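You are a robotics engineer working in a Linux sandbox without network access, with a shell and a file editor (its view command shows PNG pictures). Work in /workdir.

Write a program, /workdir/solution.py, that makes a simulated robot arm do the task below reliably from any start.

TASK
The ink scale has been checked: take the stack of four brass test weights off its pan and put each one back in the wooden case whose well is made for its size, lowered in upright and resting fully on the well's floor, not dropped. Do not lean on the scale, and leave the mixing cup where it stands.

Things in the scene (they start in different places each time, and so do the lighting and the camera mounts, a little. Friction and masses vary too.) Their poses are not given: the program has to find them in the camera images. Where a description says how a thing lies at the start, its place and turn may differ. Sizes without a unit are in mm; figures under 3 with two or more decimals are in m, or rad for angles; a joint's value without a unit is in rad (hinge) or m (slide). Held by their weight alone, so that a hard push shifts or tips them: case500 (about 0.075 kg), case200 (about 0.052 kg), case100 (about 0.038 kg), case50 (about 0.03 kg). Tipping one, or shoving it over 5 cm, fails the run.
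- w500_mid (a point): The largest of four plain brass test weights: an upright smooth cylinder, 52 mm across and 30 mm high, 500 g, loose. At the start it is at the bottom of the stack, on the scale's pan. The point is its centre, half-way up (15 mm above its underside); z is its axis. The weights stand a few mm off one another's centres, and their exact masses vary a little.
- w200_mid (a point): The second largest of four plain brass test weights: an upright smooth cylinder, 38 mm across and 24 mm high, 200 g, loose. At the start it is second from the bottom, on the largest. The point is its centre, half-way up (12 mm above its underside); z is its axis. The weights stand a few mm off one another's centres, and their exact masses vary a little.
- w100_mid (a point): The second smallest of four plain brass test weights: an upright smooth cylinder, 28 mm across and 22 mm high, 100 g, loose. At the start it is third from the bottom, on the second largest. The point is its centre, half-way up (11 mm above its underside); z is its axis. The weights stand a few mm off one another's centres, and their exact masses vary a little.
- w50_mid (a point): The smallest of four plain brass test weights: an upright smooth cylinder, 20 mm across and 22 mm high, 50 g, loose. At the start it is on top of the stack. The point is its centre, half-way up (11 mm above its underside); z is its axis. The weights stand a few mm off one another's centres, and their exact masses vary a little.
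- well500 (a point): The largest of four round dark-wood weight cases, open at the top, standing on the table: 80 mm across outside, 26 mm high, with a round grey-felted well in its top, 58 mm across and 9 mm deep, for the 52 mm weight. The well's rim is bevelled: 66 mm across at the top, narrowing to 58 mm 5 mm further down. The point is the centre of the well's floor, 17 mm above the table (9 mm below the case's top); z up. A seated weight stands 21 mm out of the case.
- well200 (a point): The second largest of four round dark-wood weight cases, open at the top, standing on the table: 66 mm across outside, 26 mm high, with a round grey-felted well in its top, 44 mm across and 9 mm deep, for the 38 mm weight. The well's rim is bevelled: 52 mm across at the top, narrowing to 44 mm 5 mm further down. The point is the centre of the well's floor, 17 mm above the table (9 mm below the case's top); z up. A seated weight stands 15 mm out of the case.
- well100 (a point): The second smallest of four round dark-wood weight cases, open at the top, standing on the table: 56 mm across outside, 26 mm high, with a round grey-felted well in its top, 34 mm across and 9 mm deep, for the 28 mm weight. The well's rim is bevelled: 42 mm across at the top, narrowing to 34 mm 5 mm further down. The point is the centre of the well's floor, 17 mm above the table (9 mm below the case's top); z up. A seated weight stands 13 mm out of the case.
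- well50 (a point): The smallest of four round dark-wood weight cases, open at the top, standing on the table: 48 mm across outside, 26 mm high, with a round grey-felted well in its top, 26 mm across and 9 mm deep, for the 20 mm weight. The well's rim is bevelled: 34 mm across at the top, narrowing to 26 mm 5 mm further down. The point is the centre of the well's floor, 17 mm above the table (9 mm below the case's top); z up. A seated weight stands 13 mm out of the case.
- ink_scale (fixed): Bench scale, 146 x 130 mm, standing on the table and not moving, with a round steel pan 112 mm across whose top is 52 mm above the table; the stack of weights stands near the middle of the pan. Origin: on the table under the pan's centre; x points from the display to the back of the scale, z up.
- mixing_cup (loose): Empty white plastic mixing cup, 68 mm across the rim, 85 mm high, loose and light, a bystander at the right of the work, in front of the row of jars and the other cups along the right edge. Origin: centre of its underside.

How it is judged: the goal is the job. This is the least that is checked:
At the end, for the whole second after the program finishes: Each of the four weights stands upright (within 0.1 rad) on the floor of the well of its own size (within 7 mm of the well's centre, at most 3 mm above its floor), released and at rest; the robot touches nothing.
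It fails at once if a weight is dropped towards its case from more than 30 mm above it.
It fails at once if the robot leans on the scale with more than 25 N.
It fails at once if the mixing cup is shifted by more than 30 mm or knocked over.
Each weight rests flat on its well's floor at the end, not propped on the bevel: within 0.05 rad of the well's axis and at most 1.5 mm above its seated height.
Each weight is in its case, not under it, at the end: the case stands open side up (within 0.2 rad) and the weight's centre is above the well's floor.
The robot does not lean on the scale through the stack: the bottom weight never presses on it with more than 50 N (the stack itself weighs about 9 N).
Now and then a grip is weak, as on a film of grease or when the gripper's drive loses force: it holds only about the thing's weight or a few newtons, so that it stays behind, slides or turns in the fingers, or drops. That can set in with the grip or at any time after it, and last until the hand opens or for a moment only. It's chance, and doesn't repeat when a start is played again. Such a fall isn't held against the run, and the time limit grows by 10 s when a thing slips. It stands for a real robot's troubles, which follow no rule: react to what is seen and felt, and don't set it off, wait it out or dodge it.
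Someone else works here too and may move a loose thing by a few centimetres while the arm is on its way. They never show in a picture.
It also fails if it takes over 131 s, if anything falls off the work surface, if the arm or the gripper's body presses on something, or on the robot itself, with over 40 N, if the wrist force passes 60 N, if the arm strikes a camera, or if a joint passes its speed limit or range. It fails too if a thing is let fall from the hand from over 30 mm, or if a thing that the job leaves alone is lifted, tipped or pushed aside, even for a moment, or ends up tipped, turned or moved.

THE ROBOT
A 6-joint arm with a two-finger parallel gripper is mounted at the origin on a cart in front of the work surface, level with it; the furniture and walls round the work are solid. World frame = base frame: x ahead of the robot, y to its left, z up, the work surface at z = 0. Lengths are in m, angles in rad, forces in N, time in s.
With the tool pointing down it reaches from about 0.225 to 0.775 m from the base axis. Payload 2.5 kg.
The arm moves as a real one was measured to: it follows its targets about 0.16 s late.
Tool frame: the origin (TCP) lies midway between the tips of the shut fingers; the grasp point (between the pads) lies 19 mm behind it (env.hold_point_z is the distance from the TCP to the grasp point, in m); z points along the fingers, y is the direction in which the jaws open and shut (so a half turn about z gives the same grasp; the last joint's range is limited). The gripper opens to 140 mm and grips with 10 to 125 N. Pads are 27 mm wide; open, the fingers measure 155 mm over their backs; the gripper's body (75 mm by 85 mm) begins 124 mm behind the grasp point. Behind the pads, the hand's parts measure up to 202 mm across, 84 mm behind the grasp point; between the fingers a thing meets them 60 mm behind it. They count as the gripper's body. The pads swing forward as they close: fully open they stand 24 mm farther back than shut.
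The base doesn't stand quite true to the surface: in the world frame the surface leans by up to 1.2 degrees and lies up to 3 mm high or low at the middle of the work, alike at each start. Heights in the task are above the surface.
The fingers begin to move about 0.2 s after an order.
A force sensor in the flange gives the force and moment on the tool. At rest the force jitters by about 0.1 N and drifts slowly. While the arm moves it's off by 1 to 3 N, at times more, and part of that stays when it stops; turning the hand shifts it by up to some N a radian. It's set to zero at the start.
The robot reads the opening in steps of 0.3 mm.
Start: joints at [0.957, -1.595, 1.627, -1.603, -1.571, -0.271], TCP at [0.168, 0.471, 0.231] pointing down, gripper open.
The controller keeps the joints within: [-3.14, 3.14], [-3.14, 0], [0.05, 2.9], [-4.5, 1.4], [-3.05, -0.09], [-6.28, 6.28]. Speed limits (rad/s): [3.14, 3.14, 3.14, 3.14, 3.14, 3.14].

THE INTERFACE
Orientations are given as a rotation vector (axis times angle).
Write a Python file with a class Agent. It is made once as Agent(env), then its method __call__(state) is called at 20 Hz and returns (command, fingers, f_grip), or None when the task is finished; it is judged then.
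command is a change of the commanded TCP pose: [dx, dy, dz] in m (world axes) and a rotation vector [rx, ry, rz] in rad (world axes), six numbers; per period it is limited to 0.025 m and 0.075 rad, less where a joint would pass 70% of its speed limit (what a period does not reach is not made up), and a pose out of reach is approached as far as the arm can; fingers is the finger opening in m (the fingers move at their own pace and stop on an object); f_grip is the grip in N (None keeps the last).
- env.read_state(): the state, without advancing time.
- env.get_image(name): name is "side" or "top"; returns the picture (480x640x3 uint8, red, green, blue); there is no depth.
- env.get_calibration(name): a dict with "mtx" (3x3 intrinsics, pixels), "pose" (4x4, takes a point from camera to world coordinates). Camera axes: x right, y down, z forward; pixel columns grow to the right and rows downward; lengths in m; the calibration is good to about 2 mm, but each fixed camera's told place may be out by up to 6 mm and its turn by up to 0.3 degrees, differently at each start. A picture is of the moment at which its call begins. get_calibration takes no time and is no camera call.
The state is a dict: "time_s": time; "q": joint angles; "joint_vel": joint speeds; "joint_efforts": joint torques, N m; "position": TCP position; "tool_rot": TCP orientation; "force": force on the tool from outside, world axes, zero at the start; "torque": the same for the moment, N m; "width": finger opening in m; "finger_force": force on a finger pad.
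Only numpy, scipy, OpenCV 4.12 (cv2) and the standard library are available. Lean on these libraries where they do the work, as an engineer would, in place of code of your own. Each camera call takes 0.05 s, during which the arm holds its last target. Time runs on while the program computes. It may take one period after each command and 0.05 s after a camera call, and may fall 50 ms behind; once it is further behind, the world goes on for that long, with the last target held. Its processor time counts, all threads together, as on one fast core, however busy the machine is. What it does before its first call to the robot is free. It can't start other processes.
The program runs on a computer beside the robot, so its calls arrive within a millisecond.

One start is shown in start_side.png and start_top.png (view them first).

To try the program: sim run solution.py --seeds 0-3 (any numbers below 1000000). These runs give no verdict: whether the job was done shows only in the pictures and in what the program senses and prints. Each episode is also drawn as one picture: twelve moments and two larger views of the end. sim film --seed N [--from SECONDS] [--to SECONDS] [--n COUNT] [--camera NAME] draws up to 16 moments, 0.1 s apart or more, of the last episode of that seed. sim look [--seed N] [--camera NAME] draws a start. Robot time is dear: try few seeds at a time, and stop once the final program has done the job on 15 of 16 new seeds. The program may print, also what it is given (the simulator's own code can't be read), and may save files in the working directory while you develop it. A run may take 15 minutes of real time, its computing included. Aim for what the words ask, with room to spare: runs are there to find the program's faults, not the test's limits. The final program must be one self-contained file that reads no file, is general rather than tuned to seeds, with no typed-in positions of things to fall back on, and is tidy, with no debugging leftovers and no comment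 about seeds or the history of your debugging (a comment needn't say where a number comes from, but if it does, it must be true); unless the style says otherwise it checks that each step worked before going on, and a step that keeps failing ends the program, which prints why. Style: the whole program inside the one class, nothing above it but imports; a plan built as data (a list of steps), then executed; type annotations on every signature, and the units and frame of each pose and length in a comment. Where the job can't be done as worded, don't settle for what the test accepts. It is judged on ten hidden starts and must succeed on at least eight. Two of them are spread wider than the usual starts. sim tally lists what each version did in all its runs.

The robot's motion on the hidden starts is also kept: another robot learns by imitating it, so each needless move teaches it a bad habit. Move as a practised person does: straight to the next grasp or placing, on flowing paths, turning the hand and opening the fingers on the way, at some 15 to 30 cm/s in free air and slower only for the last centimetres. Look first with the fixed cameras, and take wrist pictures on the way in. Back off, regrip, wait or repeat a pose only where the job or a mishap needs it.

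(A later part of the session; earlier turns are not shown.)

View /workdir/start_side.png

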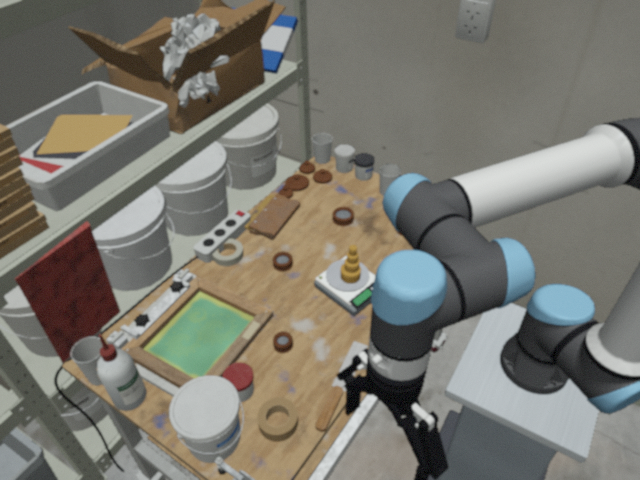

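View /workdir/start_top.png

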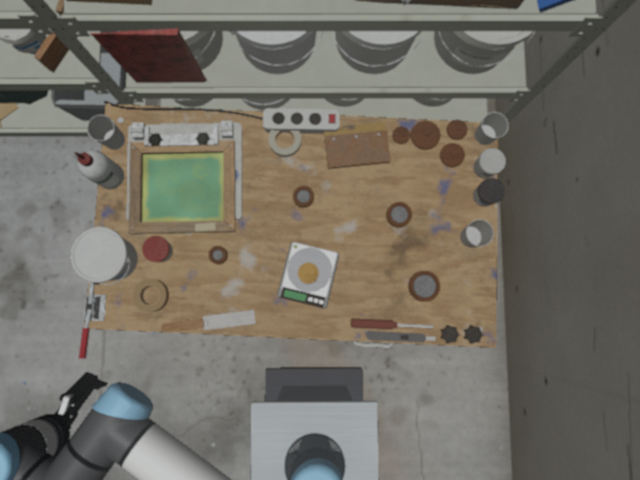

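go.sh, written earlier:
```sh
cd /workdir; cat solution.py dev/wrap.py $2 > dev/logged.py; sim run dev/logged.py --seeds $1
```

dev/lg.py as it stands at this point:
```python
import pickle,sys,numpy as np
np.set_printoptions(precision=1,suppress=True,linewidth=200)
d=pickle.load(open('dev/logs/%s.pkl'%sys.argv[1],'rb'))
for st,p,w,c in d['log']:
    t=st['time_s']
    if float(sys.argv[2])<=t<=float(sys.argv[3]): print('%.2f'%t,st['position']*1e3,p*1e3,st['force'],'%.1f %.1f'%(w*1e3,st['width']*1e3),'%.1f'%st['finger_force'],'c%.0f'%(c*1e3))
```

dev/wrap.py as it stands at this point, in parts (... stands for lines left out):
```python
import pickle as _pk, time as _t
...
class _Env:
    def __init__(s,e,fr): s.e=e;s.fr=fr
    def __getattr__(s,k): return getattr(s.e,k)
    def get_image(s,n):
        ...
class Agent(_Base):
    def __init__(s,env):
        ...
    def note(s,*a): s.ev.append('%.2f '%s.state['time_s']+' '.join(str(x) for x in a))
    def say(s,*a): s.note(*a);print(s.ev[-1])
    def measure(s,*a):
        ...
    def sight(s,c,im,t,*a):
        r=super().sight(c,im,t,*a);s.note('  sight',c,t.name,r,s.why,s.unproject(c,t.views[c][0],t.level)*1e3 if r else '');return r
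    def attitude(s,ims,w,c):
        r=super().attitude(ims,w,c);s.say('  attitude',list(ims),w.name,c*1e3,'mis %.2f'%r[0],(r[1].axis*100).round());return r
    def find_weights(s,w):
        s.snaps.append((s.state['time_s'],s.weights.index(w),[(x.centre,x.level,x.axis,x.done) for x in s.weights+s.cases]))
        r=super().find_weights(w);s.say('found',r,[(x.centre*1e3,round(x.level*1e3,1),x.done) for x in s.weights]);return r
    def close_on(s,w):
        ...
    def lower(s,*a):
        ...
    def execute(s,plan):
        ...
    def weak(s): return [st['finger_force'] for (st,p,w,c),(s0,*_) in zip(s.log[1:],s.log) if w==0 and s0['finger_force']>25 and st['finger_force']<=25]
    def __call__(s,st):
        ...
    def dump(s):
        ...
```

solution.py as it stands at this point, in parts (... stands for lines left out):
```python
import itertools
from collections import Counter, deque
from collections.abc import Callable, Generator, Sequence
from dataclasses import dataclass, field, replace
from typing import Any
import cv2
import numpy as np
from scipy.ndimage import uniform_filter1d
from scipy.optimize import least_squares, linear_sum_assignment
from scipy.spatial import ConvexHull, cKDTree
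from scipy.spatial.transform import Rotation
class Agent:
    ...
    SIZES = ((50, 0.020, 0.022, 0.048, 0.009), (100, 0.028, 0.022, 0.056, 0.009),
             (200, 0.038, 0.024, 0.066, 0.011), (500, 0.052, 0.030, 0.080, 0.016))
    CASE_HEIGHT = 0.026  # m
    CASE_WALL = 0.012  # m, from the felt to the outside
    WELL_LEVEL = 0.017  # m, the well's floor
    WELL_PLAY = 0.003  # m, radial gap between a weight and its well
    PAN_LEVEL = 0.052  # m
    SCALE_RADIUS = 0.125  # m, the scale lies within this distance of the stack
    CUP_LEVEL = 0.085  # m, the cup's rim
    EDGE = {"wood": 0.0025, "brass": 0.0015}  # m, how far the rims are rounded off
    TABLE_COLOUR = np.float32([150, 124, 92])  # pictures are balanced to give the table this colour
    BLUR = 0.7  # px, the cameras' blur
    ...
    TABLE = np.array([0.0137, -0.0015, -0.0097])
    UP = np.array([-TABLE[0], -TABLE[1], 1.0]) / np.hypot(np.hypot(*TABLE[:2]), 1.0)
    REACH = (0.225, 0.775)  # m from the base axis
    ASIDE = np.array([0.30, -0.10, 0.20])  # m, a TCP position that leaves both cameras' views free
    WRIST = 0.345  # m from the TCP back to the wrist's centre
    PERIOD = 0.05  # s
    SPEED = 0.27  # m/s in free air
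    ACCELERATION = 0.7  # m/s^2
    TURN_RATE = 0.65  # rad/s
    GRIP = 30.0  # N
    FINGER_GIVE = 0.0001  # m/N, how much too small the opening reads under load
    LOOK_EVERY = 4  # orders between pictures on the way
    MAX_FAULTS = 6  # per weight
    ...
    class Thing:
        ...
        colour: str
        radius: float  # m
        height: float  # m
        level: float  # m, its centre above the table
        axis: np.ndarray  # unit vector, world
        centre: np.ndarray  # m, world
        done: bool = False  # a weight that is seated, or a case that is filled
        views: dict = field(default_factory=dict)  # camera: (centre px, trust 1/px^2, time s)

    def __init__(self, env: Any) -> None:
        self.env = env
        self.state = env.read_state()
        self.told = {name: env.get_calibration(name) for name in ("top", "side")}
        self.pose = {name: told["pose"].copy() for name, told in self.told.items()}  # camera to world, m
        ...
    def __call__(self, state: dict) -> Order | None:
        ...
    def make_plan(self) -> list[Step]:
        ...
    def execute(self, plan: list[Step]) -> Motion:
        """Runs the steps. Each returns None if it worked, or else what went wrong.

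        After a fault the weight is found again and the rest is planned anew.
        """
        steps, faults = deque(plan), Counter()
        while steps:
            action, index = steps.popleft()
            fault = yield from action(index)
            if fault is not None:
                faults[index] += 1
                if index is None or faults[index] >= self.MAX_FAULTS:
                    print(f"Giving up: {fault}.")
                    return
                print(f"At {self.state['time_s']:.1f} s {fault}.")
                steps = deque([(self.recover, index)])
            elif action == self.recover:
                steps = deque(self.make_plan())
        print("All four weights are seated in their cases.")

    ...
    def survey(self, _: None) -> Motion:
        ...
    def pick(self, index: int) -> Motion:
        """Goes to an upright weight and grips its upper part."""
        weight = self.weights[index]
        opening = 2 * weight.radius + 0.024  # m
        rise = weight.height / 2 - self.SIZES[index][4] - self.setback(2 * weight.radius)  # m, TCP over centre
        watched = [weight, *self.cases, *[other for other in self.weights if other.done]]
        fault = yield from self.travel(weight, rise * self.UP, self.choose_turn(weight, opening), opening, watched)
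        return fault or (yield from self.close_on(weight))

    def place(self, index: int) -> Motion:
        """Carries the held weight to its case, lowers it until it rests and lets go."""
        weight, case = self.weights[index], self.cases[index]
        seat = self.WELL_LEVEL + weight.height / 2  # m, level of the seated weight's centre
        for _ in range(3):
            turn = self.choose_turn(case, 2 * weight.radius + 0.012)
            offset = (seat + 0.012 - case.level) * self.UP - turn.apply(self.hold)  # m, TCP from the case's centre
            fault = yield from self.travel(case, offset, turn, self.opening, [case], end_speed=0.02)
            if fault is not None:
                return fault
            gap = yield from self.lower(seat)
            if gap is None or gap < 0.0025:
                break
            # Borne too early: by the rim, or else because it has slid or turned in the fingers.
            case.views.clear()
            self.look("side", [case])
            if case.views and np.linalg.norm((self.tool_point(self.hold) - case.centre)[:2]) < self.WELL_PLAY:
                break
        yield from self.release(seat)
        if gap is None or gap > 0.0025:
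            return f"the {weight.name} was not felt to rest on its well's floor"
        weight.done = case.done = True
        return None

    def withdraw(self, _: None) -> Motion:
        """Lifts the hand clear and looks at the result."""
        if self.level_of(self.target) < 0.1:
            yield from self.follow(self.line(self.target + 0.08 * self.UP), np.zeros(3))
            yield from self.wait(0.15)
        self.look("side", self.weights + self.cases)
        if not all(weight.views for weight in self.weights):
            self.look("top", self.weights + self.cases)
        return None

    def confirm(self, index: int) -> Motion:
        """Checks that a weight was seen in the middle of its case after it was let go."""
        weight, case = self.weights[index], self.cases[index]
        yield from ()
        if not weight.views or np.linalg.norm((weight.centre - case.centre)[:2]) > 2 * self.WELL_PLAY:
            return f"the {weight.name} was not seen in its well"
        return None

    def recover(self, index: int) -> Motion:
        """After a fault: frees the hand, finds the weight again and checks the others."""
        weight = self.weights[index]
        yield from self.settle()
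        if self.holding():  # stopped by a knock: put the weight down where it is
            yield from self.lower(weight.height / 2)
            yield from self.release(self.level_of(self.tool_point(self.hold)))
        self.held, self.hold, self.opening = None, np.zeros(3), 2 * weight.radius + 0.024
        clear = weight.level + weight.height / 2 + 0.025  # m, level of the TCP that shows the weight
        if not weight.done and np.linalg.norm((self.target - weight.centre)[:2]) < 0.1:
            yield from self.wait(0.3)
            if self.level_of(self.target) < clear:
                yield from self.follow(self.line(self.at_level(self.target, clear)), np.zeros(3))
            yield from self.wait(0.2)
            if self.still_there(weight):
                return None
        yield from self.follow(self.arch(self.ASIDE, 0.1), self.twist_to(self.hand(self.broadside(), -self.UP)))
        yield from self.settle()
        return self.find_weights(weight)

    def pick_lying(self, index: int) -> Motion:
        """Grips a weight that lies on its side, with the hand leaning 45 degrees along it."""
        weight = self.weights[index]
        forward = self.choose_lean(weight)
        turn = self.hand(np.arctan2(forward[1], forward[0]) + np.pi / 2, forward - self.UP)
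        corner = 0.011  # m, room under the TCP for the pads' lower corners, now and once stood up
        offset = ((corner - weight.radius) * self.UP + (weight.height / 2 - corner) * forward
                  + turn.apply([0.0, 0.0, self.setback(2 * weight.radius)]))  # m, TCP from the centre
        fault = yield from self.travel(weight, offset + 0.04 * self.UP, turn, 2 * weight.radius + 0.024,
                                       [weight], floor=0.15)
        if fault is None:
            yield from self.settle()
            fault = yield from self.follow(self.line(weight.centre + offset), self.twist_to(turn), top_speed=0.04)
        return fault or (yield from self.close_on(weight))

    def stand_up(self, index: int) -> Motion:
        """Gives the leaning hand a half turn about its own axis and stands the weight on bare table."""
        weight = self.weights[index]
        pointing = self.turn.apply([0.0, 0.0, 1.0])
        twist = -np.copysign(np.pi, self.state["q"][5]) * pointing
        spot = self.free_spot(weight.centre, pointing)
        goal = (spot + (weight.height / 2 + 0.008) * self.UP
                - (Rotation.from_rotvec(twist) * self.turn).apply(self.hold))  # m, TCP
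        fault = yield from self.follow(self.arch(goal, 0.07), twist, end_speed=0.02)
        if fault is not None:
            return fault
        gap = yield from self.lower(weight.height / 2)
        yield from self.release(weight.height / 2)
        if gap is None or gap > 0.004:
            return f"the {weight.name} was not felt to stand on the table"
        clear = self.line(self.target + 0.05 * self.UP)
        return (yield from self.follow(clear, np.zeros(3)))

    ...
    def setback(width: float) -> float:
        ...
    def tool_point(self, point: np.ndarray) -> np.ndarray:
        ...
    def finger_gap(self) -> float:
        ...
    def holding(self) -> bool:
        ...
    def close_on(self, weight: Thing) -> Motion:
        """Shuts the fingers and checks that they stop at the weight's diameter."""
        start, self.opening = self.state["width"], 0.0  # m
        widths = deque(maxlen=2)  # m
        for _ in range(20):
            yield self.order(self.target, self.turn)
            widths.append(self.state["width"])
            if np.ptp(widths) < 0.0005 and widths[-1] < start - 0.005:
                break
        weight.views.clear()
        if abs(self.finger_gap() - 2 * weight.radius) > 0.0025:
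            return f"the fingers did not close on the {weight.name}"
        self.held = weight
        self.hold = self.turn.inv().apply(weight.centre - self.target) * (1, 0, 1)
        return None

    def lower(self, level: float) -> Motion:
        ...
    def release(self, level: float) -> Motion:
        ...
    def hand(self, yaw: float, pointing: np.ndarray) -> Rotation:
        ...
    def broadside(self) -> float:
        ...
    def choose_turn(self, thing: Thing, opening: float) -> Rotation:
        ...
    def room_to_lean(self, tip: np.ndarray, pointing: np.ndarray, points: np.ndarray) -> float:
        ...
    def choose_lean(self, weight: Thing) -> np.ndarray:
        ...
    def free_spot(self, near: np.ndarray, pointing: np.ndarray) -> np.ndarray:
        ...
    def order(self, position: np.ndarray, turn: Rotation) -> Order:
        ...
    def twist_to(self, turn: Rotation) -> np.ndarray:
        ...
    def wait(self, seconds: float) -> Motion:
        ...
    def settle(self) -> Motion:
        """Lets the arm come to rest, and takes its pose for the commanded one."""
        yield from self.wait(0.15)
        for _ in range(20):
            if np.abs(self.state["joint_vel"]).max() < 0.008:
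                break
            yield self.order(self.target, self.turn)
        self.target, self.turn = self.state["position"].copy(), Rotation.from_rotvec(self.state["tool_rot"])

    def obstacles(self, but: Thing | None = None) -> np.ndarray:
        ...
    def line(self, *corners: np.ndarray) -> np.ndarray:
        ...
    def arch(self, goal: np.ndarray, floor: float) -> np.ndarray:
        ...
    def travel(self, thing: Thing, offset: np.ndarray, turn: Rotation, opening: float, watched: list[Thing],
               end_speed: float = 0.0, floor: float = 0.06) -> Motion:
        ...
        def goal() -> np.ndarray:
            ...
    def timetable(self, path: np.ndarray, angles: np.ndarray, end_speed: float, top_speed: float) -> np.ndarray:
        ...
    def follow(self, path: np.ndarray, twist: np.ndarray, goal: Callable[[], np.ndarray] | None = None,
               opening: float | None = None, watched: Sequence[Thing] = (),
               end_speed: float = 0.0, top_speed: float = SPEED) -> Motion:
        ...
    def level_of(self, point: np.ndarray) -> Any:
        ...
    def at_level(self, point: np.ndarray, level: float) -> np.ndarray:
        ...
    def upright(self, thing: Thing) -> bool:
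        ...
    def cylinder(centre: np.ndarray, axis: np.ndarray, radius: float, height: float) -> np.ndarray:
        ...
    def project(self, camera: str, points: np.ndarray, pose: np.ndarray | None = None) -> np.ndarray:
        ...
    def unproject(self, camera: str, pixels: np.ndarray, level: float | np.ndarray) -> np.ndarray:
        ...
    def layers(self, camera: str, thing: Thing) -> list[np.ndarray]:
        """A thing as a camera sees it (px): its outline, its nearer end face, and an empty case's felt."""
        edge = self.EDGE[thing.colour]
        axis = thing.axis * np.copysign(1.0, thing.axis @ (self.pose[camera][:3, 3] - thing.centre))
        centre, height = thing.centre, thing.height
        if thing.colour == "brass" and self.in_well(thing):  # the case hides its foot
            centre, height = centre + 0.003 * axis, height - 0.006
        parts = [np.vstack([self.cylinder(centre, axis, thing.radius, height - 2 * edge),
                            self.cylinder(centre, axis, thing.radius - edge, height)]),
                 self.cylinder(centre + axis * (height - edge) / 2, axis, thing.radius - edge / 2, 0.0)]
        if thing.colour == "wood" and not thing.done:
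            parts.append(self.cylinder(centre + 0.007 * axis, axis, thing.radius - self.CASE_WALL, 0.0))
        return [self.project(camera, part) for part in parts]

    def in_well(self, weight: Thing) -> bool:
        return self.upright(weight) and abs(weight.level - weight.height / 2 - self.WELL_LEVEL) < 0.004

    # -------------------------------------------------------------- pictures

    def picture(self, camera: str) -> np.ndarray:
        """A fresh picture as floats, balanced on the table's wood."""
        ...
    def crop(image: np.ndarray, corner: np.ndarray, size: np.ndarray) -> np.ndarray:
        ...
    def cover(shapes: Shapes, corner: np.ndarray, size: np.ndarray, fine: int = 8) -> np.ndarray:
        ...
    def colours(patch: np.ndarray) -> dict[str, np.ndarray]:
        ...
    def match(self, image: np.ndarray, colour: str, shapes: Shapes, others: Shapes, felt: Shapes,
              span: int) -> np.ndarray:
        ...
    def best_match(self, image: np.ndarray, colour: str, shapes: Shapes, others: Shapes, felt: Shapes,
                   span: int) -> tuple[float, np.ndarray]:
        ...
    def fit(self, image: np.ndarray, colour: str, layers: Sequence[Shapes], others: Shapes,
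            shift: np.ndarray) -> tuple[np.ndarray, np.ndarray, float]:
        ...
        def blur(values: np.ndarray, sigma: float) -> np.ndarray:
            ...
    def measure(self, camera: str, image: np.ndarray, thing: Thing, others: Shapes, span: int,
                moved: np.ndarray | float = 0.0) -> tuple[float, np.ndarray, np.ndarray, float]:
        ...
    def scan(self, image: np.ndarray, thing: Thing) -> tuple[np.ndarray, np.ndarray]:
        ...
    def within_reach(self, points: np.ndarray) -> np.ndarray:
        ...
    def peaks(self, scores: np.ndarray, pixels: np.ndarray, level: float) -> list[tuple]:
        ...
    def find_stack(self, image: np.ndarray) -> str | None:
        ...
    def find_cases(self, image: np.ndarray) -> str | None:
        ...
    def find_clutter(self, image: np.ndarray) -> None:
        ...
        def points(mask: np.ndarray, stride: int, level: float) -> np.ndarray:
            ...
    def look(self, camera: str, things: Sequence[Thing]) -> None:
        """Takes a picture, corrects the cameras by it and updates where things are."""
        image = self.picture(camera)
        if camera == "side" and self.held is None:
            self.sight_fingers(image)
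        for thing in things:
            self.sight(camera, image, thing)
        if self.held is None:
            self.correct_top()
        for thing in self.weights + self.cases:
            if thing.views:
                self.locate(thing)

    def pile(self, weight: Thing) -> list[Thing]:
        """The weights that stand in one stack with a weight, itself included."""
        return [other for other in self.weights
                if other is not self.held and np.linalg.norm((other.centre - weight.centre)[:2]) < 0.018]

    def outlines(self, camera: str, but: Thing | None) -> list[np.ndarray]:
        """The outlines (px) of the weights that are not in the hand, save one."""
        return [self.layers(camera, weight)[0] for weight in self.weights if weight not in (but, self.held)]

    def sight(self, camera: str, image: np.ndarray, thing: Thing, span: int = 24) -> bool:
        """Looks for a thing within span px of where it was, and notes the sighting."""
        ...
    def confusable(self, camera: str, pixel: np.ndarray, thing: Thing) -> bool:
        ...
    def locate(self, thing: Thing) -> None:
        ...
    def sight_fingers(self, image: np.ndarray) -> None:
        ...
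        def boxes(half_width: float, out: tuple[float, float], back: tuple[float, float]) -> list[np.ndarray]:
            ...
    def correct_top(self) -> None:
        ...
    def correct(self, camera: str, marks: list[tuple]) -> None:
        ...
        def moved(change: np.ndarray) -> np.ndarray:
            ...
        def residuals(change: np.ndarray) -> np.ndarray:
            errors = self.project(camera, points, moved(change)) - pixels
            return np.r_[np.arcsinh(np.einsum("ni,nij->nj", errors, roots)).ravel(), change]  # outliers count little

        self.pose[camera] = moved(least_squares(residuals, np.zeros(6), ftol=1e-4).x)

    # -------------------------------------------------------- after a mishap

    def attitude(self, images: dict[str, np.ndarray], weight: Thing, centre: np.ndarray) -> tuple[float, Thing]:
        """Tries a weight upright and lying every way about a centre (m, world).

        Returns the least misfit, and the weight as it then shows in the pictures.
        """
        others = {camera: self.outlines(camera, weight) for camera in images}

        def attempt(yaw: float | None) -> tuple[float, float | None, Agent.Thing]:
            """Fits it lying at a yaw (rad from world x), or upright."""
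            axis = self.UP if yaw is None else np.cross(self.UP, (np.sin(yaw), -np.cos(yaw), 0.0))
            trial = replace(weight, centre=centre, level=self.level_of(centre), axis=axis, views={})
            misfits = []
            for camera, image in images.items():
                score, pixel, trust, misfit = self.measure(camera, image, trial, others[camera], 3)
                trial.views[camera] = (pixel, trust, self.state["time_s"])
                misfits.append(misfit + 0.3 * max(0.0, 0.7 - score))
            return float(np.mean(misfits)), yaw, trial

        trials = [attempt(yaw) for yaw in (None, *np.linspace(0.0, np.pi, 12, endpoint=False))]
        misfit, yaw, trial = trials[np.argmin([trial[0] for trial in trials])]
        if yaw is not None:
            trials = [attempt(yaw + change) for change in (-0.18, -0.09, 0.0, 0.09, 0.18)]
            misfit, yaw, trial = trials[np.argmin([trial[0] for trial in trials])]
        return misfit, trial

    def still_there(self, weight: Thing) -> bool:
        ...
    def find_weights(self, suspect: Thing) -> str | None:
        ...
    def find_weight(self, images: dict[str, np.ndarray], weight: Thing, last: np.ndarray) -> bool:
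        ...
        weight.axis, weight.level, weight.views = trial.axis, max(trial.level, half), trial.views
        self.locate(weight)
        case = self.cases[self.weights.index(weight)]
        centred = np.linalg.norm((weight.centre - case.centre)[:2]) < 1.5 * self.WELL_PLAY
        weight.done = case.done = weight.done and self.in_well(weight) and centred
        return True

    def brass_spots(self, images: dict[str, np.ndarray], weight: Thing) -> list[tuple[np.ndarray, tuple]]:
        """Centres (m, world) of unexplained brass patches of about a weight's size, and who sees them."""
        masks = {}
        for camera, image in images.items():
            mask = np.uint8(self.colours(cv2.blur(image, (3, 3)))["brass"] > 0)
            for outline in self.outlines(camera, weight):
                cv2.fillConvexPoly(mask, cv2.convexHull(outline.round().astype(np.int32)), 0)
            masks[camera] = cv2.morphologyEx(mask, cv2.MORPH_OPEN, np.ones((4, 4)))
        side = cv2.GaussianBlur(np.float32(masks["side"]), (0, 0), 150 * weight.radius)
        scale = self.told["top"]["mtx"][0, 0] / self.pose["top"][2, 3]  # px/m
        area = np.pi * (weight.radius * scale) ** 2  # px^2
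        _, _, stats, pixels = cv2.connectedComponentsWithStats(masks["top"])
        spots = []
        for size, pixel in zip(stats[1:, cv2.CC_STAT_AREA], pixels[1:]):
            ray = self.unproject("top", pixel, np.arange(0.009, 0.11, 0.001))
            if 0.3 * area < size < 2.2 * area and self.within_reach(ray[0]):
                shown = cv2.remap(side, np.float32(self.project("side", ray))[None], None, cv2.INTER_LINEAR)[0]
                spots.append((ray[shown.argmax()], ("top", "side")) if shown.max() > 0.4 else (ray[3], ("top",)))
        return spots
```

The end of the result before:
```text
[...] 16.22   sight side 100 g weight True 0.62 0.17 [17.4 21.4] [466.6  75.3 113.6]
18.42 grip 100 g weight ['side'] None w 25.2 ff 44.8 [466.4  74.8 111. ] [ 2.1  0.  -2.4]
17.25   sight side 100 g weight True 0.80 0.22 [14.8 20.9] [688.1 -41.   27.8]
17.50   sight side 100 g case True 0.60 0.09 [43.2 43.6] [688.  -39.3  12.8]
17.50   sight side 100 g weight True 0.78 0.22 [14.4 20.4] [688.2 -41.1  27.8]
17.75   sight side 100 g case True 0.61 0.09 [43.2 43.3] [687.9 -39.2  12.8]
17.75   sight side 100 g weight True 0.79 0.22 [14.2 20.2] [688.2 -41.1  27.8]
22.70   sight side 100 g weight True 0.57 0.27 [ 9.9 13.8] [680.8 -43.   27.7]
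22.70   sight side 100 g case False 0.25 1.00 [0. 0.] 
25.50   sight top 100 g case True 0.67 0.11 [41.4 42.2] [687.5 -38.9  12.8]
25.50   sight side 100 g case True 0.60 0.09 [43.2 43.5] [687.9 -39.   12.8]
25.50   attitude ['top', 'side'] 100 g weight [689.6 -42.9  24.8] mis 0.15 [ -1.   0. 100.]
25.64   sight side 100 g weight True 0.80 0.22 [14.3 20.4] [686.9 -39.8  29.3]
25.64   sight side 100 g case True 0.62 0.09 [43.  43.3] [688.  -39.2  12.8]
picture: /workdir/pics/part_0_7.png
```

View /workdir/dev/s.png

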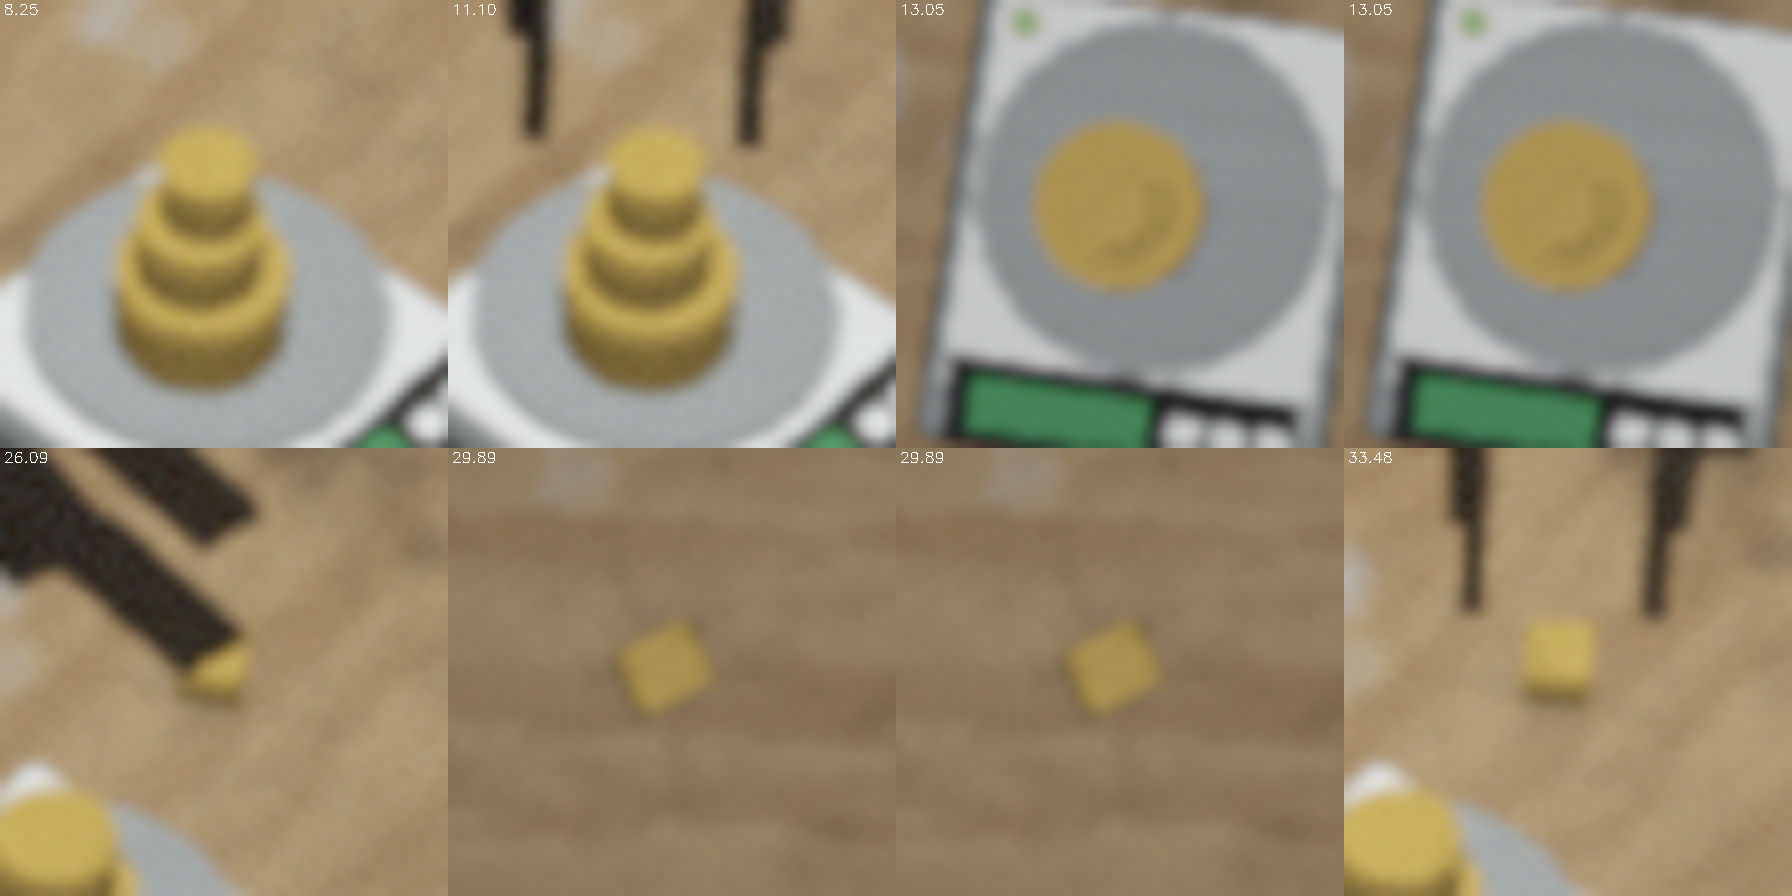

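```bash
cd /workdir; python3 - <<'E'
s=open('solution.py').read()
def rep(a,b):
    global s
    assert s.count(a)==1,(s.count(a),a); s=s.replace(a,b)
def between(a,b,new):
    global s
    i=s.index(a);j=s.index(b,i) if b else len(s);s=s[:i]+new+s[j:]
between("    def attitude(","    def brass_spots",'''    def shading(self, camera: str, weight: Thing, corner: np.ndarray, size: np.ndarray) -> np.ndarray:
        """Draws a weight in a crop (px): for each pixel, the share covered and that times the normal (world)."""
        centre, height = self.showing(weight)
        rims = self.cylinder(centre, weight.axis, weight.radius - 0.0003, height - 0.0006).reshape(2, -1, 3)
        strips = np.stack([rims[0], rims[1], np.roll(rims[1], 1, 0), np.roll(rims[0], 1, 0)], axis=1)
        canvas = np.zeros((*size[::-1] * 6, 4), np.float32)
        for faces in (strips, rims):
            middles = faces.mean(1)
            normals = (middles - centre) / np.linalg.norm(middles - centre, axis=1, keepdims=True)
            facing = ((self.pose[camera][:3, 3] - middles) * normals).sum(1) > 0
            outlines = np.round(((self.project(camera, faces) - corner + 0.5) * 6 - 0.5) * 16).astype(np.int32)
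            for outline, normal in zip(outlines[facing], normals[facing]):
                cv2.fillConvexPoly(canvas, outline, (1.0, *normal), shift=4)
        return cv2.GaussianBlur(cv2.resize(canvas, size.tolist(), interpolation=cv2.INTER_AREA), (0, 0), self.BLUR)

    def backdrop(self, camera: str, image: np.ndarray, weight: Thing) -> tuple[np.ndarray, ...]:
        """The crop round a weight: corner and size (px), pixels that count, colours, background, brass tint."""
        centre = self.project(camera, weight.centre)
        reach = np.linalg.norm(self.layers(camera, weight)[0] - centre, axis=1).max() + 7  # px
        corner, size = np.int32(centre - reach), np.full(2, int(2 * reach) + 2)
        patch = self.crop(image, corner, size)
        brass = self.colours(patch)["brass"]
        hidden = np.float32(brass == 0) + self.cover(self.outlines(camera, weight), corner, size, 2)
        clear = cv2.dilate(hidden, np.ones((3, 3))) < 0.3
        outside = np.float32(cv2.dilate(hidden + (cv2.blur(brass, (2, 2)) > 0), np.ones((6, 6))) < 0.3)
        patch = (patch / 255) ** 2.2  # linear light
        sums = cv2.GaussianBlur(np.dstack([patch * outside[..., None], outside]), (31, 31), 2.0) + 1e-20
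        tint = patch[brass > 0.9].sum(0) + 1e-6
        return corner, size, clear, patch[clear], (sums[..., :3] / sums[..., 3:])[clear], tint / np.linalg.norm(tint)

    def attitude(self, images: dict[str, np.ndarray], guess: Thing) -> tuple[float, Thing]:
        """Finds the pose near a guess, upright or lying, in which a drawn weight looks most like the pictures.

        With one picture the level of its support is kept. Returns the share of the
        difference from the bare background that stays unexplained, and the weight so posed.
        """
        views = {camera: self.backdrop(camera, image, guess) for camera, image in images.items()}
        support = guess.level - self.half_height(guess)  # m, level

        def posed(change: np.ndarray, yaw: float | None) -> Agent.Thing:
            """The guess moved by x, y and level (mm, world), upright or lying near a yaw (rad from world x)."""
            angle = None if yaw is None else yaw + 0.1 * change[3]
            axis = self.UP if yaw is None else np.cross(self.UP, (np.sin(angle), -np.cos(angle), 0.0))
            trial = replace(guess, axis=axis / np.linalg.norm(axis))
            trial.level = guess.level + 0.001 * change[2] if len(views) > 1 else support + self.half_height(trial)
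            ray = self.unproject(next(iter(views)), self.project(next(iter(views)), guess.centre), trial.level)
            trial.centre = self.at_level(ray[:2] + 0.001 * change[:2], trial.level)
            return trial

        def residuals(change: np.ndarray, yaw: float | None) -> np.ndarray:
            """What is left of the pictures under the light that suits that pose best."""
            trial, lit, rest = posed(change, yaw), [], []
            for camera, (corner, size, clear, patch, behind, tint) in views.items():
                drawn = self.shading(camera, trial, corner, size)[clear]
                lit.append((drawn[:, None, :] * tint[:, None]).reshape(-1, 4))
                rest.append((patch - behind * (1 - drawn[:, :1])).ravel())
            lit, rest = np.vstack(lit), np.concatenate(rest)
            light = np.linalg.solve(lit.T @ lit + 1e-3 * np.eye(4), lit.T @ rest)
            return np.r_[self.stress_hue(rest - lit @ light), 0.003 * change]

        def slopes(change: np.ndarray, yaw: float | None) -> np.ndarray:
            here = residuals(change, yaw)
            return np.column_stack([residuals(change + 0.6 * step, yaw) - here for step in np.eye(4)]) / 0.6

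        yaws = (None, *np.linspace(0.0, np.pi, 6, endpoint=False))
        fits = [least_squares(residuals, np.zeros(4), slopes, args=(yaw,), x_scale=3.0, max_nfev=6, ftol=0.01)
                for yaw in yaws]
        best = int(np.argmin([fit.cost for fit in fits]))
        whole = sum((self.stress_hue(view[3] - view[4]) ** 2).sum() for view in views.values())
        self.costs = np.array([2 * fit.cost / (whole + 1e-9) for fit in fits])
        return 2 * fits[best].cost / (whole + 1e-9), posed(fits[best].x, yaws[best])

    @staticmethod
    def stress_hue(colours: np.ndarray) -> np.ndarray:
        """Colour differences, flattened, with their brightness (which the wood's grain upsets) counting less."""
        colours = colours.reshape(-1, 3)
        return (colours - 0.5 * colours.mean(1, keepdims=True)).ravel()

    def still_there(self, weight: Thing) -> bool:
        """Whether the side camera shows a weight standing about where it last stood."""
        image = self.picture("side")
        score, pixel, trust, misfit = self.measure("side", image, weight, self.outlines("side", weight), 3)
        if score < 0.6 or misfit > 0.28:
            return False
        if len(self.pile(weight)) == 1 and not self.upright(self.attitude({"side": image}, weight)[1]):
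            return False
        weight.views = {"side": (pixel, trust, self.state["time_s"])}
        self.locate(weight)
        return True

    def find_weights(self, suspect: Thing) -> str | None:
        """With the arm aside, finds a suspect weight and any other that is not where it was thought to be."""
        images = {camera: self.picture(camera) for camera in ("top", "side")}
        for case in self.cases:
            case.views.clear()
            if any([self.sight(camera, image, case) for camera, image in images.items()]):
                self.locate(case)
        suspect.lost = True
        for weight in self.weights:
            scores = [self.best_match(image, "brass", self.layers(camera, weight)[:1], self.outlines(camera, weight), [], 3)[0]
                      for camera, image in images.items()]
            weight.lost = weight.lost or max(scores) < 0.5
        for weight in reversed(self.weights):
            if weight.lost and not self.find_weight(images, weight):
                return f"the {weight.name} could not be found within reach"
        return None

    def find_weight(self, images: dict[str, np.ndarray], weight: Thing) -> bool:
        """Finds a lost weight among the brass that the others do not explain, or else on its stack."""
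        weight.views = {}
        trials = [self.attitude({camera: images[camera] for camera in cameras},
                                replace(weight, centre=centre, level=self.level_of(centre), axis=self.UP))
                  for centre, cameras in self.brass_spots(images, weight)]
        trials = [trial for trial in trials if trial[0] < 0.6]
        if trials:
            trial = trials[np.argmin([trial[0] for trial in trials])][1]
            support = trial.level - self.half_height(trial)  # m, level
            for level in (0.0, self.PAN_LEVEL):
                support = level if abs(support - level) < 0.004 else max(support, 0.0)
            weight.axis, weight.level = trial.axis, support + self.half_height(trial)
            weight.centre = self.at_level(trial.centre, weight.level)
        elif len(self.pile(weight)) > 1 and self.sight("side", images["side"], weight):
            self.locate(weight)
        else:
            return False
        case = self.cases[self.weights.index(weight)]
        weight.lost = False
        weight.done = case.done = weight.done and self.in_well(weight) and self.centred(weight, case)
        weight.checked = weight.done
        return True

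''')
rep('''        centre, height = thing.centre, thing.height
        if thing.colour == "brass" and self.in_well(thing):  # the case hides its foot
            centre, height = centre + 0.003 * axis, height - 0.006
''','''        centre, height = self.showing(thing)
''')
rep('''    def in_well(self, weight: Thing) -> bool:
''','''    def showing(self, thing: Thing) -> tuple[np.ndarray, float]:
        """The centre (m, world) and height (m) of the part of a thing that no well hides."""
        foot = 0.006 if thing.colour == "brass" and self.in_well(thing) else 0.0  # m
        return thing.centre + foot / 2 * self.UP, thing.height - foot

    def half_height(self, thing: Thing) -> float:
        """How far (m) a thing's centre lies above its support."""
        return thing.height / 2 if self.upright(thing) else thing.radius

    def centred(self, weight: Thing, case: Thing) -> bool:
        """Whether a weight is over a case's well, allowing for the cameras' error."""
        return np.linalg.norm((weight.centre - case.centre)[:2]) < self.WELL_PLAY + 0.002

    def in_well(self, weight: Thing) -> bool:
''')
rep('''        views: dict = field''','''        checked: bool = False  # a weight that has also been seen in its well
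        lost: bool = False  # a weight whose pose is out of date
        views: dict = field''')
rep('''        return [self.layers(camera, weight)[0] for weight in self.weights if weight not in (but, self.held)]''',
'''        return [self.layers(camera, weight)[0] for weight in self.weights
                if weight.name != but.name and weight is not self.held and not weight.lost]''')
rep("def outlines(self, camera: str, but: Thing | None)","def outlines(self, camera: str, but: Thing)")
rep('"""The outlines (px) of the weights that are not in the hand, save one."""','"""The outlines (px) of the weights that are known to stand somewhere, save one."""')
rep("watched = [weight, *self.cases, *[other for other in self.weights if other.done]]","watched = [weight, *[case for case in self.cases if not case.done], *self.unchecked()]")
rep('''        self.look("side", self.weights + self.cases)
        if not all(weight.views for weight in self.weights):
            self.look("top", self.weights + self.cases)
''','''        for camera in ("side", "top"):
            if self.unchecked():
                self.look(camera, self.unchecked())
''')
between("        weight, case = self.weights[index], self.cases[index]\n        yield from ()","    def recover",'''        weight = self.weights[index]
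        yield from ()
        return None if weight.checked else f"the {weight.name} was not seen in its well"

''')
rep('''            if thing.views:
                self.locate(thing)

''','''            if thing.views:
                self.locate(thing)
        for weight, case in zip(self.weights, self.cases):
            weight.checked |= bool(weight.done and weight.views and self.centred(weight, case))

    def unchecked(self) -> list[Thing]:
        """The seated weights that have yet to be seen in their wells, and their cases."""
        return [thing for pair in zip(self.weights, self.cases) if pair[0].done and not pair[0].checked for thing in pair]

''')
rep('''        if abs(self.finger_gap() - 2 * weight.radius) > 0.0025:
''','''        if abs(self.finger_gap() - 2 * weight.radius) > 0.0015:
            weight.lost = True
''')
rep('''        if not weight.done and np.linalg.norm((self.target - weight.centre)[:2]) < 0.1:
            yield from self.wait(0.3)
''','''        near = np.linalg.norm((self.target - weight.centre)[:2]) < 0.06
        if near:
            yield from self.wait(0.3)
        if near and not (weight.done or weight.lost) and self.upright(weight) and self.turn.apply(self.UP)[2] < -0.9:
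''')
rep("            yield from self.wait(0.2)\n            if self.still","                yield from self.wait(0.2)\n            if self.still")
open('solution.py','w').write(s)
E
cat > dev/att.py <<'E'
import pickle,sys,numpy as np,time
sys.path.insert(0,'.')
from solution import Agent
from dataclasses import replace
np.set_printoptions(precision=3,suppress=True,linewidth=200)
class Env:
    def read_state(s): return s.st
    def get_calibration(s,n): return s.cal[n]
    def get_image(s,n): return s.im[n]
def load(tag):
    d=pickle.load(open('dev/logs/%s.pkl'%tag,'rb'));e=Env();e.cal=d['cal'];e.st=d['fr'][0][1];e.im={'top':d['fr'][0][2]}
    a=Agent(e);list(a.survey(None));a.pose=d['pose'];return d,e,a
def pic(d,e,a,n,t):
    f=min((f for f in d['fr'] if f[0]==n),key=lambda f:abs(f[1]['time_s']-t));e.st=f[1];e.im[n]=f[2];return a.picture(n)
def show(a,ims,g):
    t0=time.process_time();m,t=a.attitude(ims,g);print(g.name,list(ims),a.costs,t.centre*1e3,'lvl %.1f'%(t.level*1e3),t.axis.round(2),'%.2fs'%(time.process_time()-t0))
if __name__=='__main__':
    d,e,a=load('9587');w=a.weights[1];w.level=.011;w.centre=a.at_level(np.array([.504,-.093]),.011)
    a.weights[0].level=.028;a.weights[0].centre=a.at_level(np.array([.6235,-.261]),.028)
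    for t in(29.9,41.1):
        ims={n:pic(d,e,a,n,t) for n in('top','side')};print(a.brass_spots(ims,w));show(a,ims,w);show(a,ims,a.weights[0])
    for t in(33.48,36.2,38.98):show(a,{'side':pic(d,e,a,'side',t)},w)
    for tag in('0615','3788','1076','0017'):
        d,e,a=load(tag);ims={n:pic(d,e,a,n,99) for n in('top','side')}
        for w,c in zip(a.weights,a.cases):
            c.done=True;c.views.clear();a.sight('top',ims['top'],c);a.locate(c);w.level=.017+w.height/2;w.centre=a.at_level(c.centre,w.level)
        for w in a.weights: show(a,ims,w);show(a,{'side':ims['side']},w)
E
OMP_NUM_THREADS=1 python3 dev/att.py
```

```text
[(array([ 0.502, -0.095,  0.006]), ('top', 'side'))]
100 g weight ['top', 'side'] [0.125 0.085 0.085 0.098 0.117 0.116 0.176] [503.91  -91.48   11.481] lvl 14.1 [0.91 0.42 0.01] 0.19s
50 g weight ['top', 'side'] [0.284 0.309 0.298 0.327 0.325 0.323 0.311] [ 623.218 -259.397   28.013] lvl 28.8 [-0.01  0.    1.  ] 0.14s
[(array([ 0.501, -0.095,  0.008]), ('top', 'side'))]
100 g weight ['top', 'side'] [0.119 0.082 0.084 0.086 0.114 0.114 0.125] [503.029 -92.639  11.184] lvl 13.9 [0.87 0.49 0.01] 0.22s
50 g weight ['top', 'side'] [0.287 0.313 0.317 0.331 0.328 0.325 0.313] [ 623.229 -259.447   27.866] lvl 28.6 [-0.01  0.    1.  ] 0.13s
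100 g weight ['side'] [0.319 0.289 0.29  0.298 0.356 0.355 0.394] [504.397 -92.368  11.349] lvl 14.0 [0.88 0.48 0.01] 0.13s
100 g weight ['side'] [0.317 0.29  0.285 0.288 0.348 0.348 0.377] [504.008 -92.445  11.344] lvl 14.0 [0.86 0.51 0.01] 0.13s
100 g weight ['side'] [0.322 0.295 0.292 0.294 0.355 0.355 0.395] [503.673 -92.877  11.34 ] lvl 14.0 [0.85 0.53 0.01] 0.12s
50 g weight ['top', 'side'] [0.303 0.351 0.361 0.314 0.301 0.306 0.307] [506.132 225.665  26.632] lvl 29.7 [-0.32  0.95 -0.01] 0.16s
50 g weight ['side'] [0.318 0.36  0.383 0.364 0.265 0.263 0.272] [506.677 224.285  23.905] lvl 27.0 [-0.37  0.93 -0.01] 0.12s
100 g weight ['top', 'side'] [0.212 0.234 0.234 0.244 0.229 0.234 0.243] [ 692.749 -131.528   27.352] lvl 27.4 [-0.01  0.    1.  ] 0.10s
100 g weight ['side'] [0.285 0.269 0.31  0.335 0.291 0.292 0.344] [ 688.546 -130.46    30.929] lvl 31.0 [1.   0.06 0.01] 0.10s
200 g weight ['top', 'side'] [0.197 0.256 0.236 0.232 0.233 0.236 0.248] [ 528.029 -397.873   26.79 ] lvl 28.7 [-0.01  0.    1.  ] 0.15s
200 g weight ['side'] [0.237 0.27  0.274 0.269 0.265 0.322 0.271] [ 526.912 -397.937   27.116] lvl 29.0 [-0.01  0.    1.  ] 0.10s
500 g weight ['top', 'side'] [0.102 0.163 0.17  0.2   0.225 0.217 0.208] [722.171  74.883  30.99 ] lvl 30.9 [-0.01  0.    1.  ] 0.21s
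500 g weight ['side'] [0.112 0.178 0.18  0.177 0.182 0.234 0.243] [721.286  76.133  32.067] lvl 32.0 [-0.01  0.    1.  ] 0.11s
50 g weight ['top', 'side'] [0.424 0.433 0.452 0.443 0.419 0.365 0.411] [ 477.258 -194.675   29.119] lvl 32.0 [-0.84  0.54 -0.01] 0.15s
50 g weight ['side'] [0.621 0.44  0.461 0.462 0.456 0.458 0.437] [ 478.397 -199.208   24.153] lvl 27.0 [-0.92  0.4  -0.01] 0.12s
100 g weight ['top', 'side'] [0.36  0.372 0.383 0.381 0.368 0.376 0.378] [686.757 -39.578  28.525] lvl 28.8 [-0.01  0.    1.  ] 0.09s
100 g weight ['side'] [0.694 0.518 0.644 0.705 0.557 0.575 0.546] [680.661 -41.864  30.688] lvl 31.0 [ 0.96 -0.27  0.01] 0.11s
200 g weight ['top', 'side'] [0.262 0.348 0.327 0.365 0.352 0.352 0.36 ] [580.928 -52.963  27.664] lvl 29.3 [-0.01  0.    1.  ] 0.12s
200 g weight ['side'] [0.438 0.539 0.513 0.499 0.499 0.503 0.451] [580.03  -52.929  27.326] lvl 29.0 [-0.01  0.    1.  ] 0.10s
500 g weight ['top', 'side'] [0.147 0.254 0.245 0.244 0.26  0.279 0.335] [497.641 277.397  28.229] lvl 31.5 [-0.01  0.    1.  ] 0.15s
500 g weight ['side'] [0.204 0.282 0.296 0.3   0.327 0.422 0.313] [497.147 277.921  28.694] lvl 32.0 [-0.01  0.    1.  ] 0.14s
50 g weight ['top', 'side'] [0.319 0.345 0.352 0.357 0.344 0.346 0.343] [ 439.661 -172.05    25.183] lvl 28.6 [-0.01  0.    1.  ] 0.12s
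50 g weight ['side'] [0.62  0.485 0.486 0.471 0.468 0.611 0.476] [ 436.175 -175.84    23.539] lvl 27.0 [-0.02  1.   -0.  ] 0.11s
100 g weight ['top', 'side'] [0.232 0.248 0.252 0.262 0.26  0.256 0.282] [507.817 233.415  24.461] lvl 27.6 [-0.01  0.    1.  ] 0.14s
100 g weight ['side'] [0.339 0.252 0.271 0.357 0.337 0.326 0.279] [505.83  228.834  27.887] lvl 31.0 [1.   0.09 0.01] 0.14s
200 g weight ['top', 'side'] [0.124 0.191 0.187 0.212 0.257 0.264 0.215] [632.226  73.73   26.75 ] lvl 27.9 [-0.01  0.    1.  ] 0.19s
200 g weight ['side'] [0.241 0.309 0.313 0.319 0.378 0.357 0.354] [631.521  74.552  27.84 ] lvl 29.0 [-0.01  0.    1.  ] 0.12s
500 g weight ['top', 'side'] [0.13  0.304 0.264 0.258 0.264 0.279 0.298] [ 565.908 -315.718   30.494] lvl 32.0 [-0.01  0.    1.  ] 0.20s
500 g weight ['side'] [0.223 0.42  0.478 0.52  0.525 0.501 0.444] [ 563.919 -316.706   30.501] lvl 32.0 [-0.01  0.    1.  ] 0.13s
50 g weight ['top', 'side'] [0.385 0.395 0.408 0.405 0.398 0.411 0.399] [ 445.183 -157.102   24.581] lvl 27.9 [-0.01  0.    1.  ] 0.12s
50 g weight ['side'] [0.686 0.567 0.574 0.538 0.541 0.686 0.673] [ 440.766 -160.162   23.579] lvl 27.0 [ 0.04  1.   -0.  ] 0.10s
100 g weight ['top', 'side'] [0.342 0.348 0.351 0.366 0.364 0.352 0.347] [680.242 118.883  27.252] lvl 27.8 [-0.01  0.    1.  ] 0.12s
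100 g weight ['side'] [0.433 0.382 0.458 0.422 0.437 0.405 0.427] [676.682 116.245  30.396] lvl 31.0 [ 1.   -0.08  0.01] 0.09s
200 g weight ['top', 'side'] [0.215 0.279 0.284 0.29  0.291 0.293 0.335] [504.765 222.378  24.663] lvl 27.8 [-0.01  0.    1.  ] 0.13s
200 g weight ['side'] [0.237 0.258 0.261 0.313 0.317 0.318 0.258] [503.959 223.16   25.87 ] lvl 29.0 [-0.01  0.    1.  ] 0.12s
500 g weight ['top', 'side'] [0.137 0.29  0.35  0.319 0.309 0.3   0.294] [ 566.554 -214.569   30.28 ] lvl 31.9 [-0.01  0.    1.  ] 0.16s
500 g weight ['side'] [0.203 0.334 0.377 0.419 0.453 0.47  0.381] [ 565.927 -214.741   30.375] lvl 32.0 [-0.01  0.    1.  ] 0.12s
```

```bash
cd /workdir; python3 - <<'E'
s=open('solution.py').read()
def rep(a,b):
    global s
    assert s.count(a)==1,(s.count(a),a); s=s.replace(a,b)
def between(a,b,new):
    global s
    i=s.index(a);j=s.index(b,i) if b else len(s);s=s[:i]+new+s[j:]
between("    def recover(","    def pick_lying",'''    def recover(self, index: int) -> Motion:
        """After a fault: frees the hand and finds the weight again, from close by if it has stayed put."""
        weight = self.weights[index]
        if self.holding():  # stopped by a knock: put it down on whatever is below
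            yield from self.lower(weight.height / 2)
            yield from self.release(self.level_of(self.tool_point(self.hold)))
        self.held, self.hold, self.opening = None, np.zeros(3), 2 * weight.radius + 0.024
        yield from self.settle()
        near = np.linalg.norm((self.target - weight.centre)[:2]) < 0.06
        if near and self.upright(weight) and not (weight.done or weight.lost) and (yield from self.peek(weight)):
            return None
        yield from self.follow(self.arch(self.ASIDE, 0.1), self.twist_to(self.hand(self.broadside(), -self.UP)))
        yield from self.settle()
        return self.find_weights(weight)

''')
rep('''        clear = self.line(self.target + 0.05 * self.UP)
        return (yield from self.follow(clear, np.zeros(3)))
''','''        self.opening = 2 * weight.radius + 0.024
        weight.lost = not (yield from self.peek(weight))
        return f"the {weight.name} was not seen to stand" if weight.lost else None

    def peek(self, weight: Thing) -> Motion:
        """Raises the open hand clear of a weight. Returns whether it is seen standing where it last stood."""
        clear = weight.level + weight.height / 2 + 0.025  # m, level of the TCP
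        turn = self.hand(self.broadside(), -self.UP)
        if np.linalg.norm(self.twist_to(turn)) > 0.6:
            yield from self.follow(self.line(self.at_level(self.target, clear)), np.zeros(3))
            yield from self.follow(self.line(self.target + 0.02 * self.UP), self.twist_to(turn))
        elif self.level_of(self.target) < clear - 0.008:
            yield from self.follow(self.line(self.at_level(self.target, clear)), np.zeros(3))
        yield from self.settle()
        return self.still_there(weight)
''')
rep('''            weight.lost = True
            return f"the fingers did not''','''            weight.lost = True
            if abs(self.finger_gap() - weight.height) < 0.001:
                weight.felt_axis = self.turn.apply([0.0, 1.0, 0.0])
            return f"the fingers did not''')
rep('''        views: dict = field''','''        felt_axis: np.ndarray | None = None  # world, if the fingers have just met a weight's flat ends
        views: dict = field''')
rep('''        yaws = (None, *np.linspace(0.0, np.pi, 6, endpoint=False))
''','''        yaws = [None, *np.linspace(0.0, np.pi, 6, endpoint=False)]
        if guess.felt_axis is not None:
            yaws = [np.arctan2(guess.felt_axis[1], guess.felt_axis[0])]
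''')
rep('''        best = int(np.argmin([fit.cost for fit in fits]))
''','''        on_case = any(np.linalg.norm((case.centre - guess.centre)[:2]) < case.radius for case in self.cases)
        doubt = 1.25 if on_case else 1.0  # against a case's rings a standing weight can pass for a lying one
        best = int(np.argmin([fit.cost * (1.0 if yaw is None else doubt) for fit, yaw in zip(fits, yaws)]))
''')
rep('''        if len(self.pile(weight)) == 1 and not self.upright(self.attitude({"side": image}, weight)[1]):
''','''        alone = len(self.pile(weight)) == 1 and not self.in_well(weight)
        if alone and not self.upright(self.attitude({"side": image}, weight)[1]):
''')
rep("        weight.lost = False\n","        weight.lost, weight.felt_axis = False, None\n")
rep('''            if fault is not None:
                return fault
            gap = yield from self.lower(seat)
''','''            if fault is not None:
                return fault
            gap = yield from self.lower(seat)
''')
rep('''        yield from self.wait(0.15)
        for _ in range(20):
            if np.abs(self.state["joint_vel"]).max() < 0.008:
                break
            yield self.order(self.target, self.turn)
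''','''        for count in range(24):
            fingers_ready = self.held is not None or self.state["width"] > self.opening - 0.002
            if count > 2 and fingers_ready and np.abs(self.state["joint_vel"]).max() < 0.008:
                break
            yield self.order(self.target, self.turn)
''')
rep('"""Lets the arm come to rest, and takes','"""Lets the arm and the fingers come to rest, and takes')
open('solution.py','w').write(s)
E
sed -i "s/    def attitude(s,ims,w,c):/    def attitude(s,ims,w):/; s/r=super().attitude(ims,w,c);s.say('  attitude',list(ims),w.name,c\*1e3,/r=super().attitude(ims,w);s.say('  attitude',list(ims),w.name,r[1].centre*1e3,(getattr(s,'costs',np.zeros(1))*100).round(),/; s/round(x.level\*1e3,1),x.done) for x in s.weights/round(float(x.level)*1e3,1),bool(x.done)) for x in s.weights if x is w/" dev/wrap.py
cat > dev/drop.py <<'E'

_Logged=Agent
class Agent(_Logged):
    """Dev only: lets weights go in mid-carry, to exercise the recovery."""
    def __init__(s,env):
        super().__init__(env);r=np.random.default_rng(int(abs(s.told['top']['pose'][0,3])*1e7))
        s.todo={i:r.uniform(.5,1.5) for i in DROP};s.t0=None;s.until=-1
    def __call__(s,st):
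        if st['time_s']<s.until and st['width']>s.wd+.006: st=dict(st,width=0.,finger_force=0.)
        o=super().__call__(st)
        if o is None: return o
        if s.held is None: s.t0=None
        elif s.t0 is None: s.t0=st['time_s']
        elif s.weights.index(s.held) in s.todo and st['time_s']>s.t0+s.todo[s.weights.index(s.held)]:
            s.todo.pop(s.weights.index(s.held));s.until=st['time_s']+.5;s.wd=2*s.held.radius-.003;s.say('DROP',s.held.name,st['position']*1e3)
        if st['time_s']<s.until: o=(o[0],s.wd+.02,o[2])
        return o
DROP=(0,1)
E
bash dev/go.sh 7; bash dev/go.sh 8 dev/drop.py
```

```text
seed 7: ran (28.1 s)
  peaks (forces smoothed over 0.04 s; joint_speed as a share of its limit): {'wrist_N': 8.67, 'joint_speed': 0.44}
  printed:
    All four weights are seated in their cases.
    done at 24.6 gaps [0.2, 0.2, 0.4, 0.5] min grip []
    top-view offsets mm [-0.6 -0.3](0.07) [0.  1.1](0.09) [ 0.9 -1.2](0.07) [-1.   0.2](0.09)
    log 9587
seed 7 drawn, picture: /workdir/pics/film_20_7.png
1 run
seed 8: stopped at 39.27 s: the program stopped with an error, or used up its computing time (39.27 s, 0.37 s of it while the program computed)
  peaks (forces smoothed over 0.04 s; joint_speed as a share of its limit): {'wrist_N': 7.76, 'joint_speed': 0.44}; upsets: ['case500 was moved 16 mm at 27.4 s']
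  printed:
    Traceback (most recent call last):
      File "/workdir/dev/logged.py", line 1104, in __call__
        o=super().__call__(st)
      File "/workdir/dev/logged.py", line 1090, in __call__
        if o is None: s.dump()
                      ~~~~~~^^
      File "/workdir/dev/logged.py", line 1094, in dump
        _pk.dump(dict(log=s.log,fr=s.fr,cal=s.told,pose=s.pose,snaps=s.snaps),open('/workdir/dev/logs/%s.pkl'%tag,'wb'));open('/workdir/dev/logs/%s.txt'%tag,'w').write('\n'.join(s.ev))
        ~~~~~~~~^^^^^^^^^^^^^^^^^^^^^^^^^^^^^^^^^^^^^^^^^^^^^^^^^^^^^^^^^^^^^^^^^^^^^^^^^^^^^^^^^^^^^^^^^^^^^^^^^^^^^^^^
    OSError: [Errno 27] File too large
    4.25 DROP 50 g weight [454.2 168.5 122.9]
    At 4.5 s the 50 g weight slipped from the fingers.
    7.60   attitude ['top', 'side'] 50 g weight [450.7 197.2  23.7] [39. 40. 39. 42. 41. 41. 42.] mis 0.39 [ -1.   0. 100.]
    7.60 found None [(array([450.7, 197.2,  23.7]), 27.5, False)]
    15.44 DROP 100 g weight [523.6  65.  135.7]
    At 15.7 s the 100 g weight slipped from the fingers.
    18.54   attitude ['top', 'side'] 100 g weight [635.1 -24.7   9.9] [ 9. 18. 19. 19. 18. 18. 22.] mis 0.09 [ -1.   0. 100.]
    18.54 found None [(array([635.1, -24.7,  10. ]), 11.0, False)]
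    All four weights are seated in their cases.
    done at 37.0 gaps [-0.2, 0.4, 0.4, 0.5] min grip []
    top-view offsets mm [0.1 0.8](0.11) [-0.  0.](0.10) [-0.5  0.6](0.08) [-0.3 -0.5](0.09)
    log 4399
seed 8 drawn, picture: /workdir/pics/film_21_8.png
1 run
```

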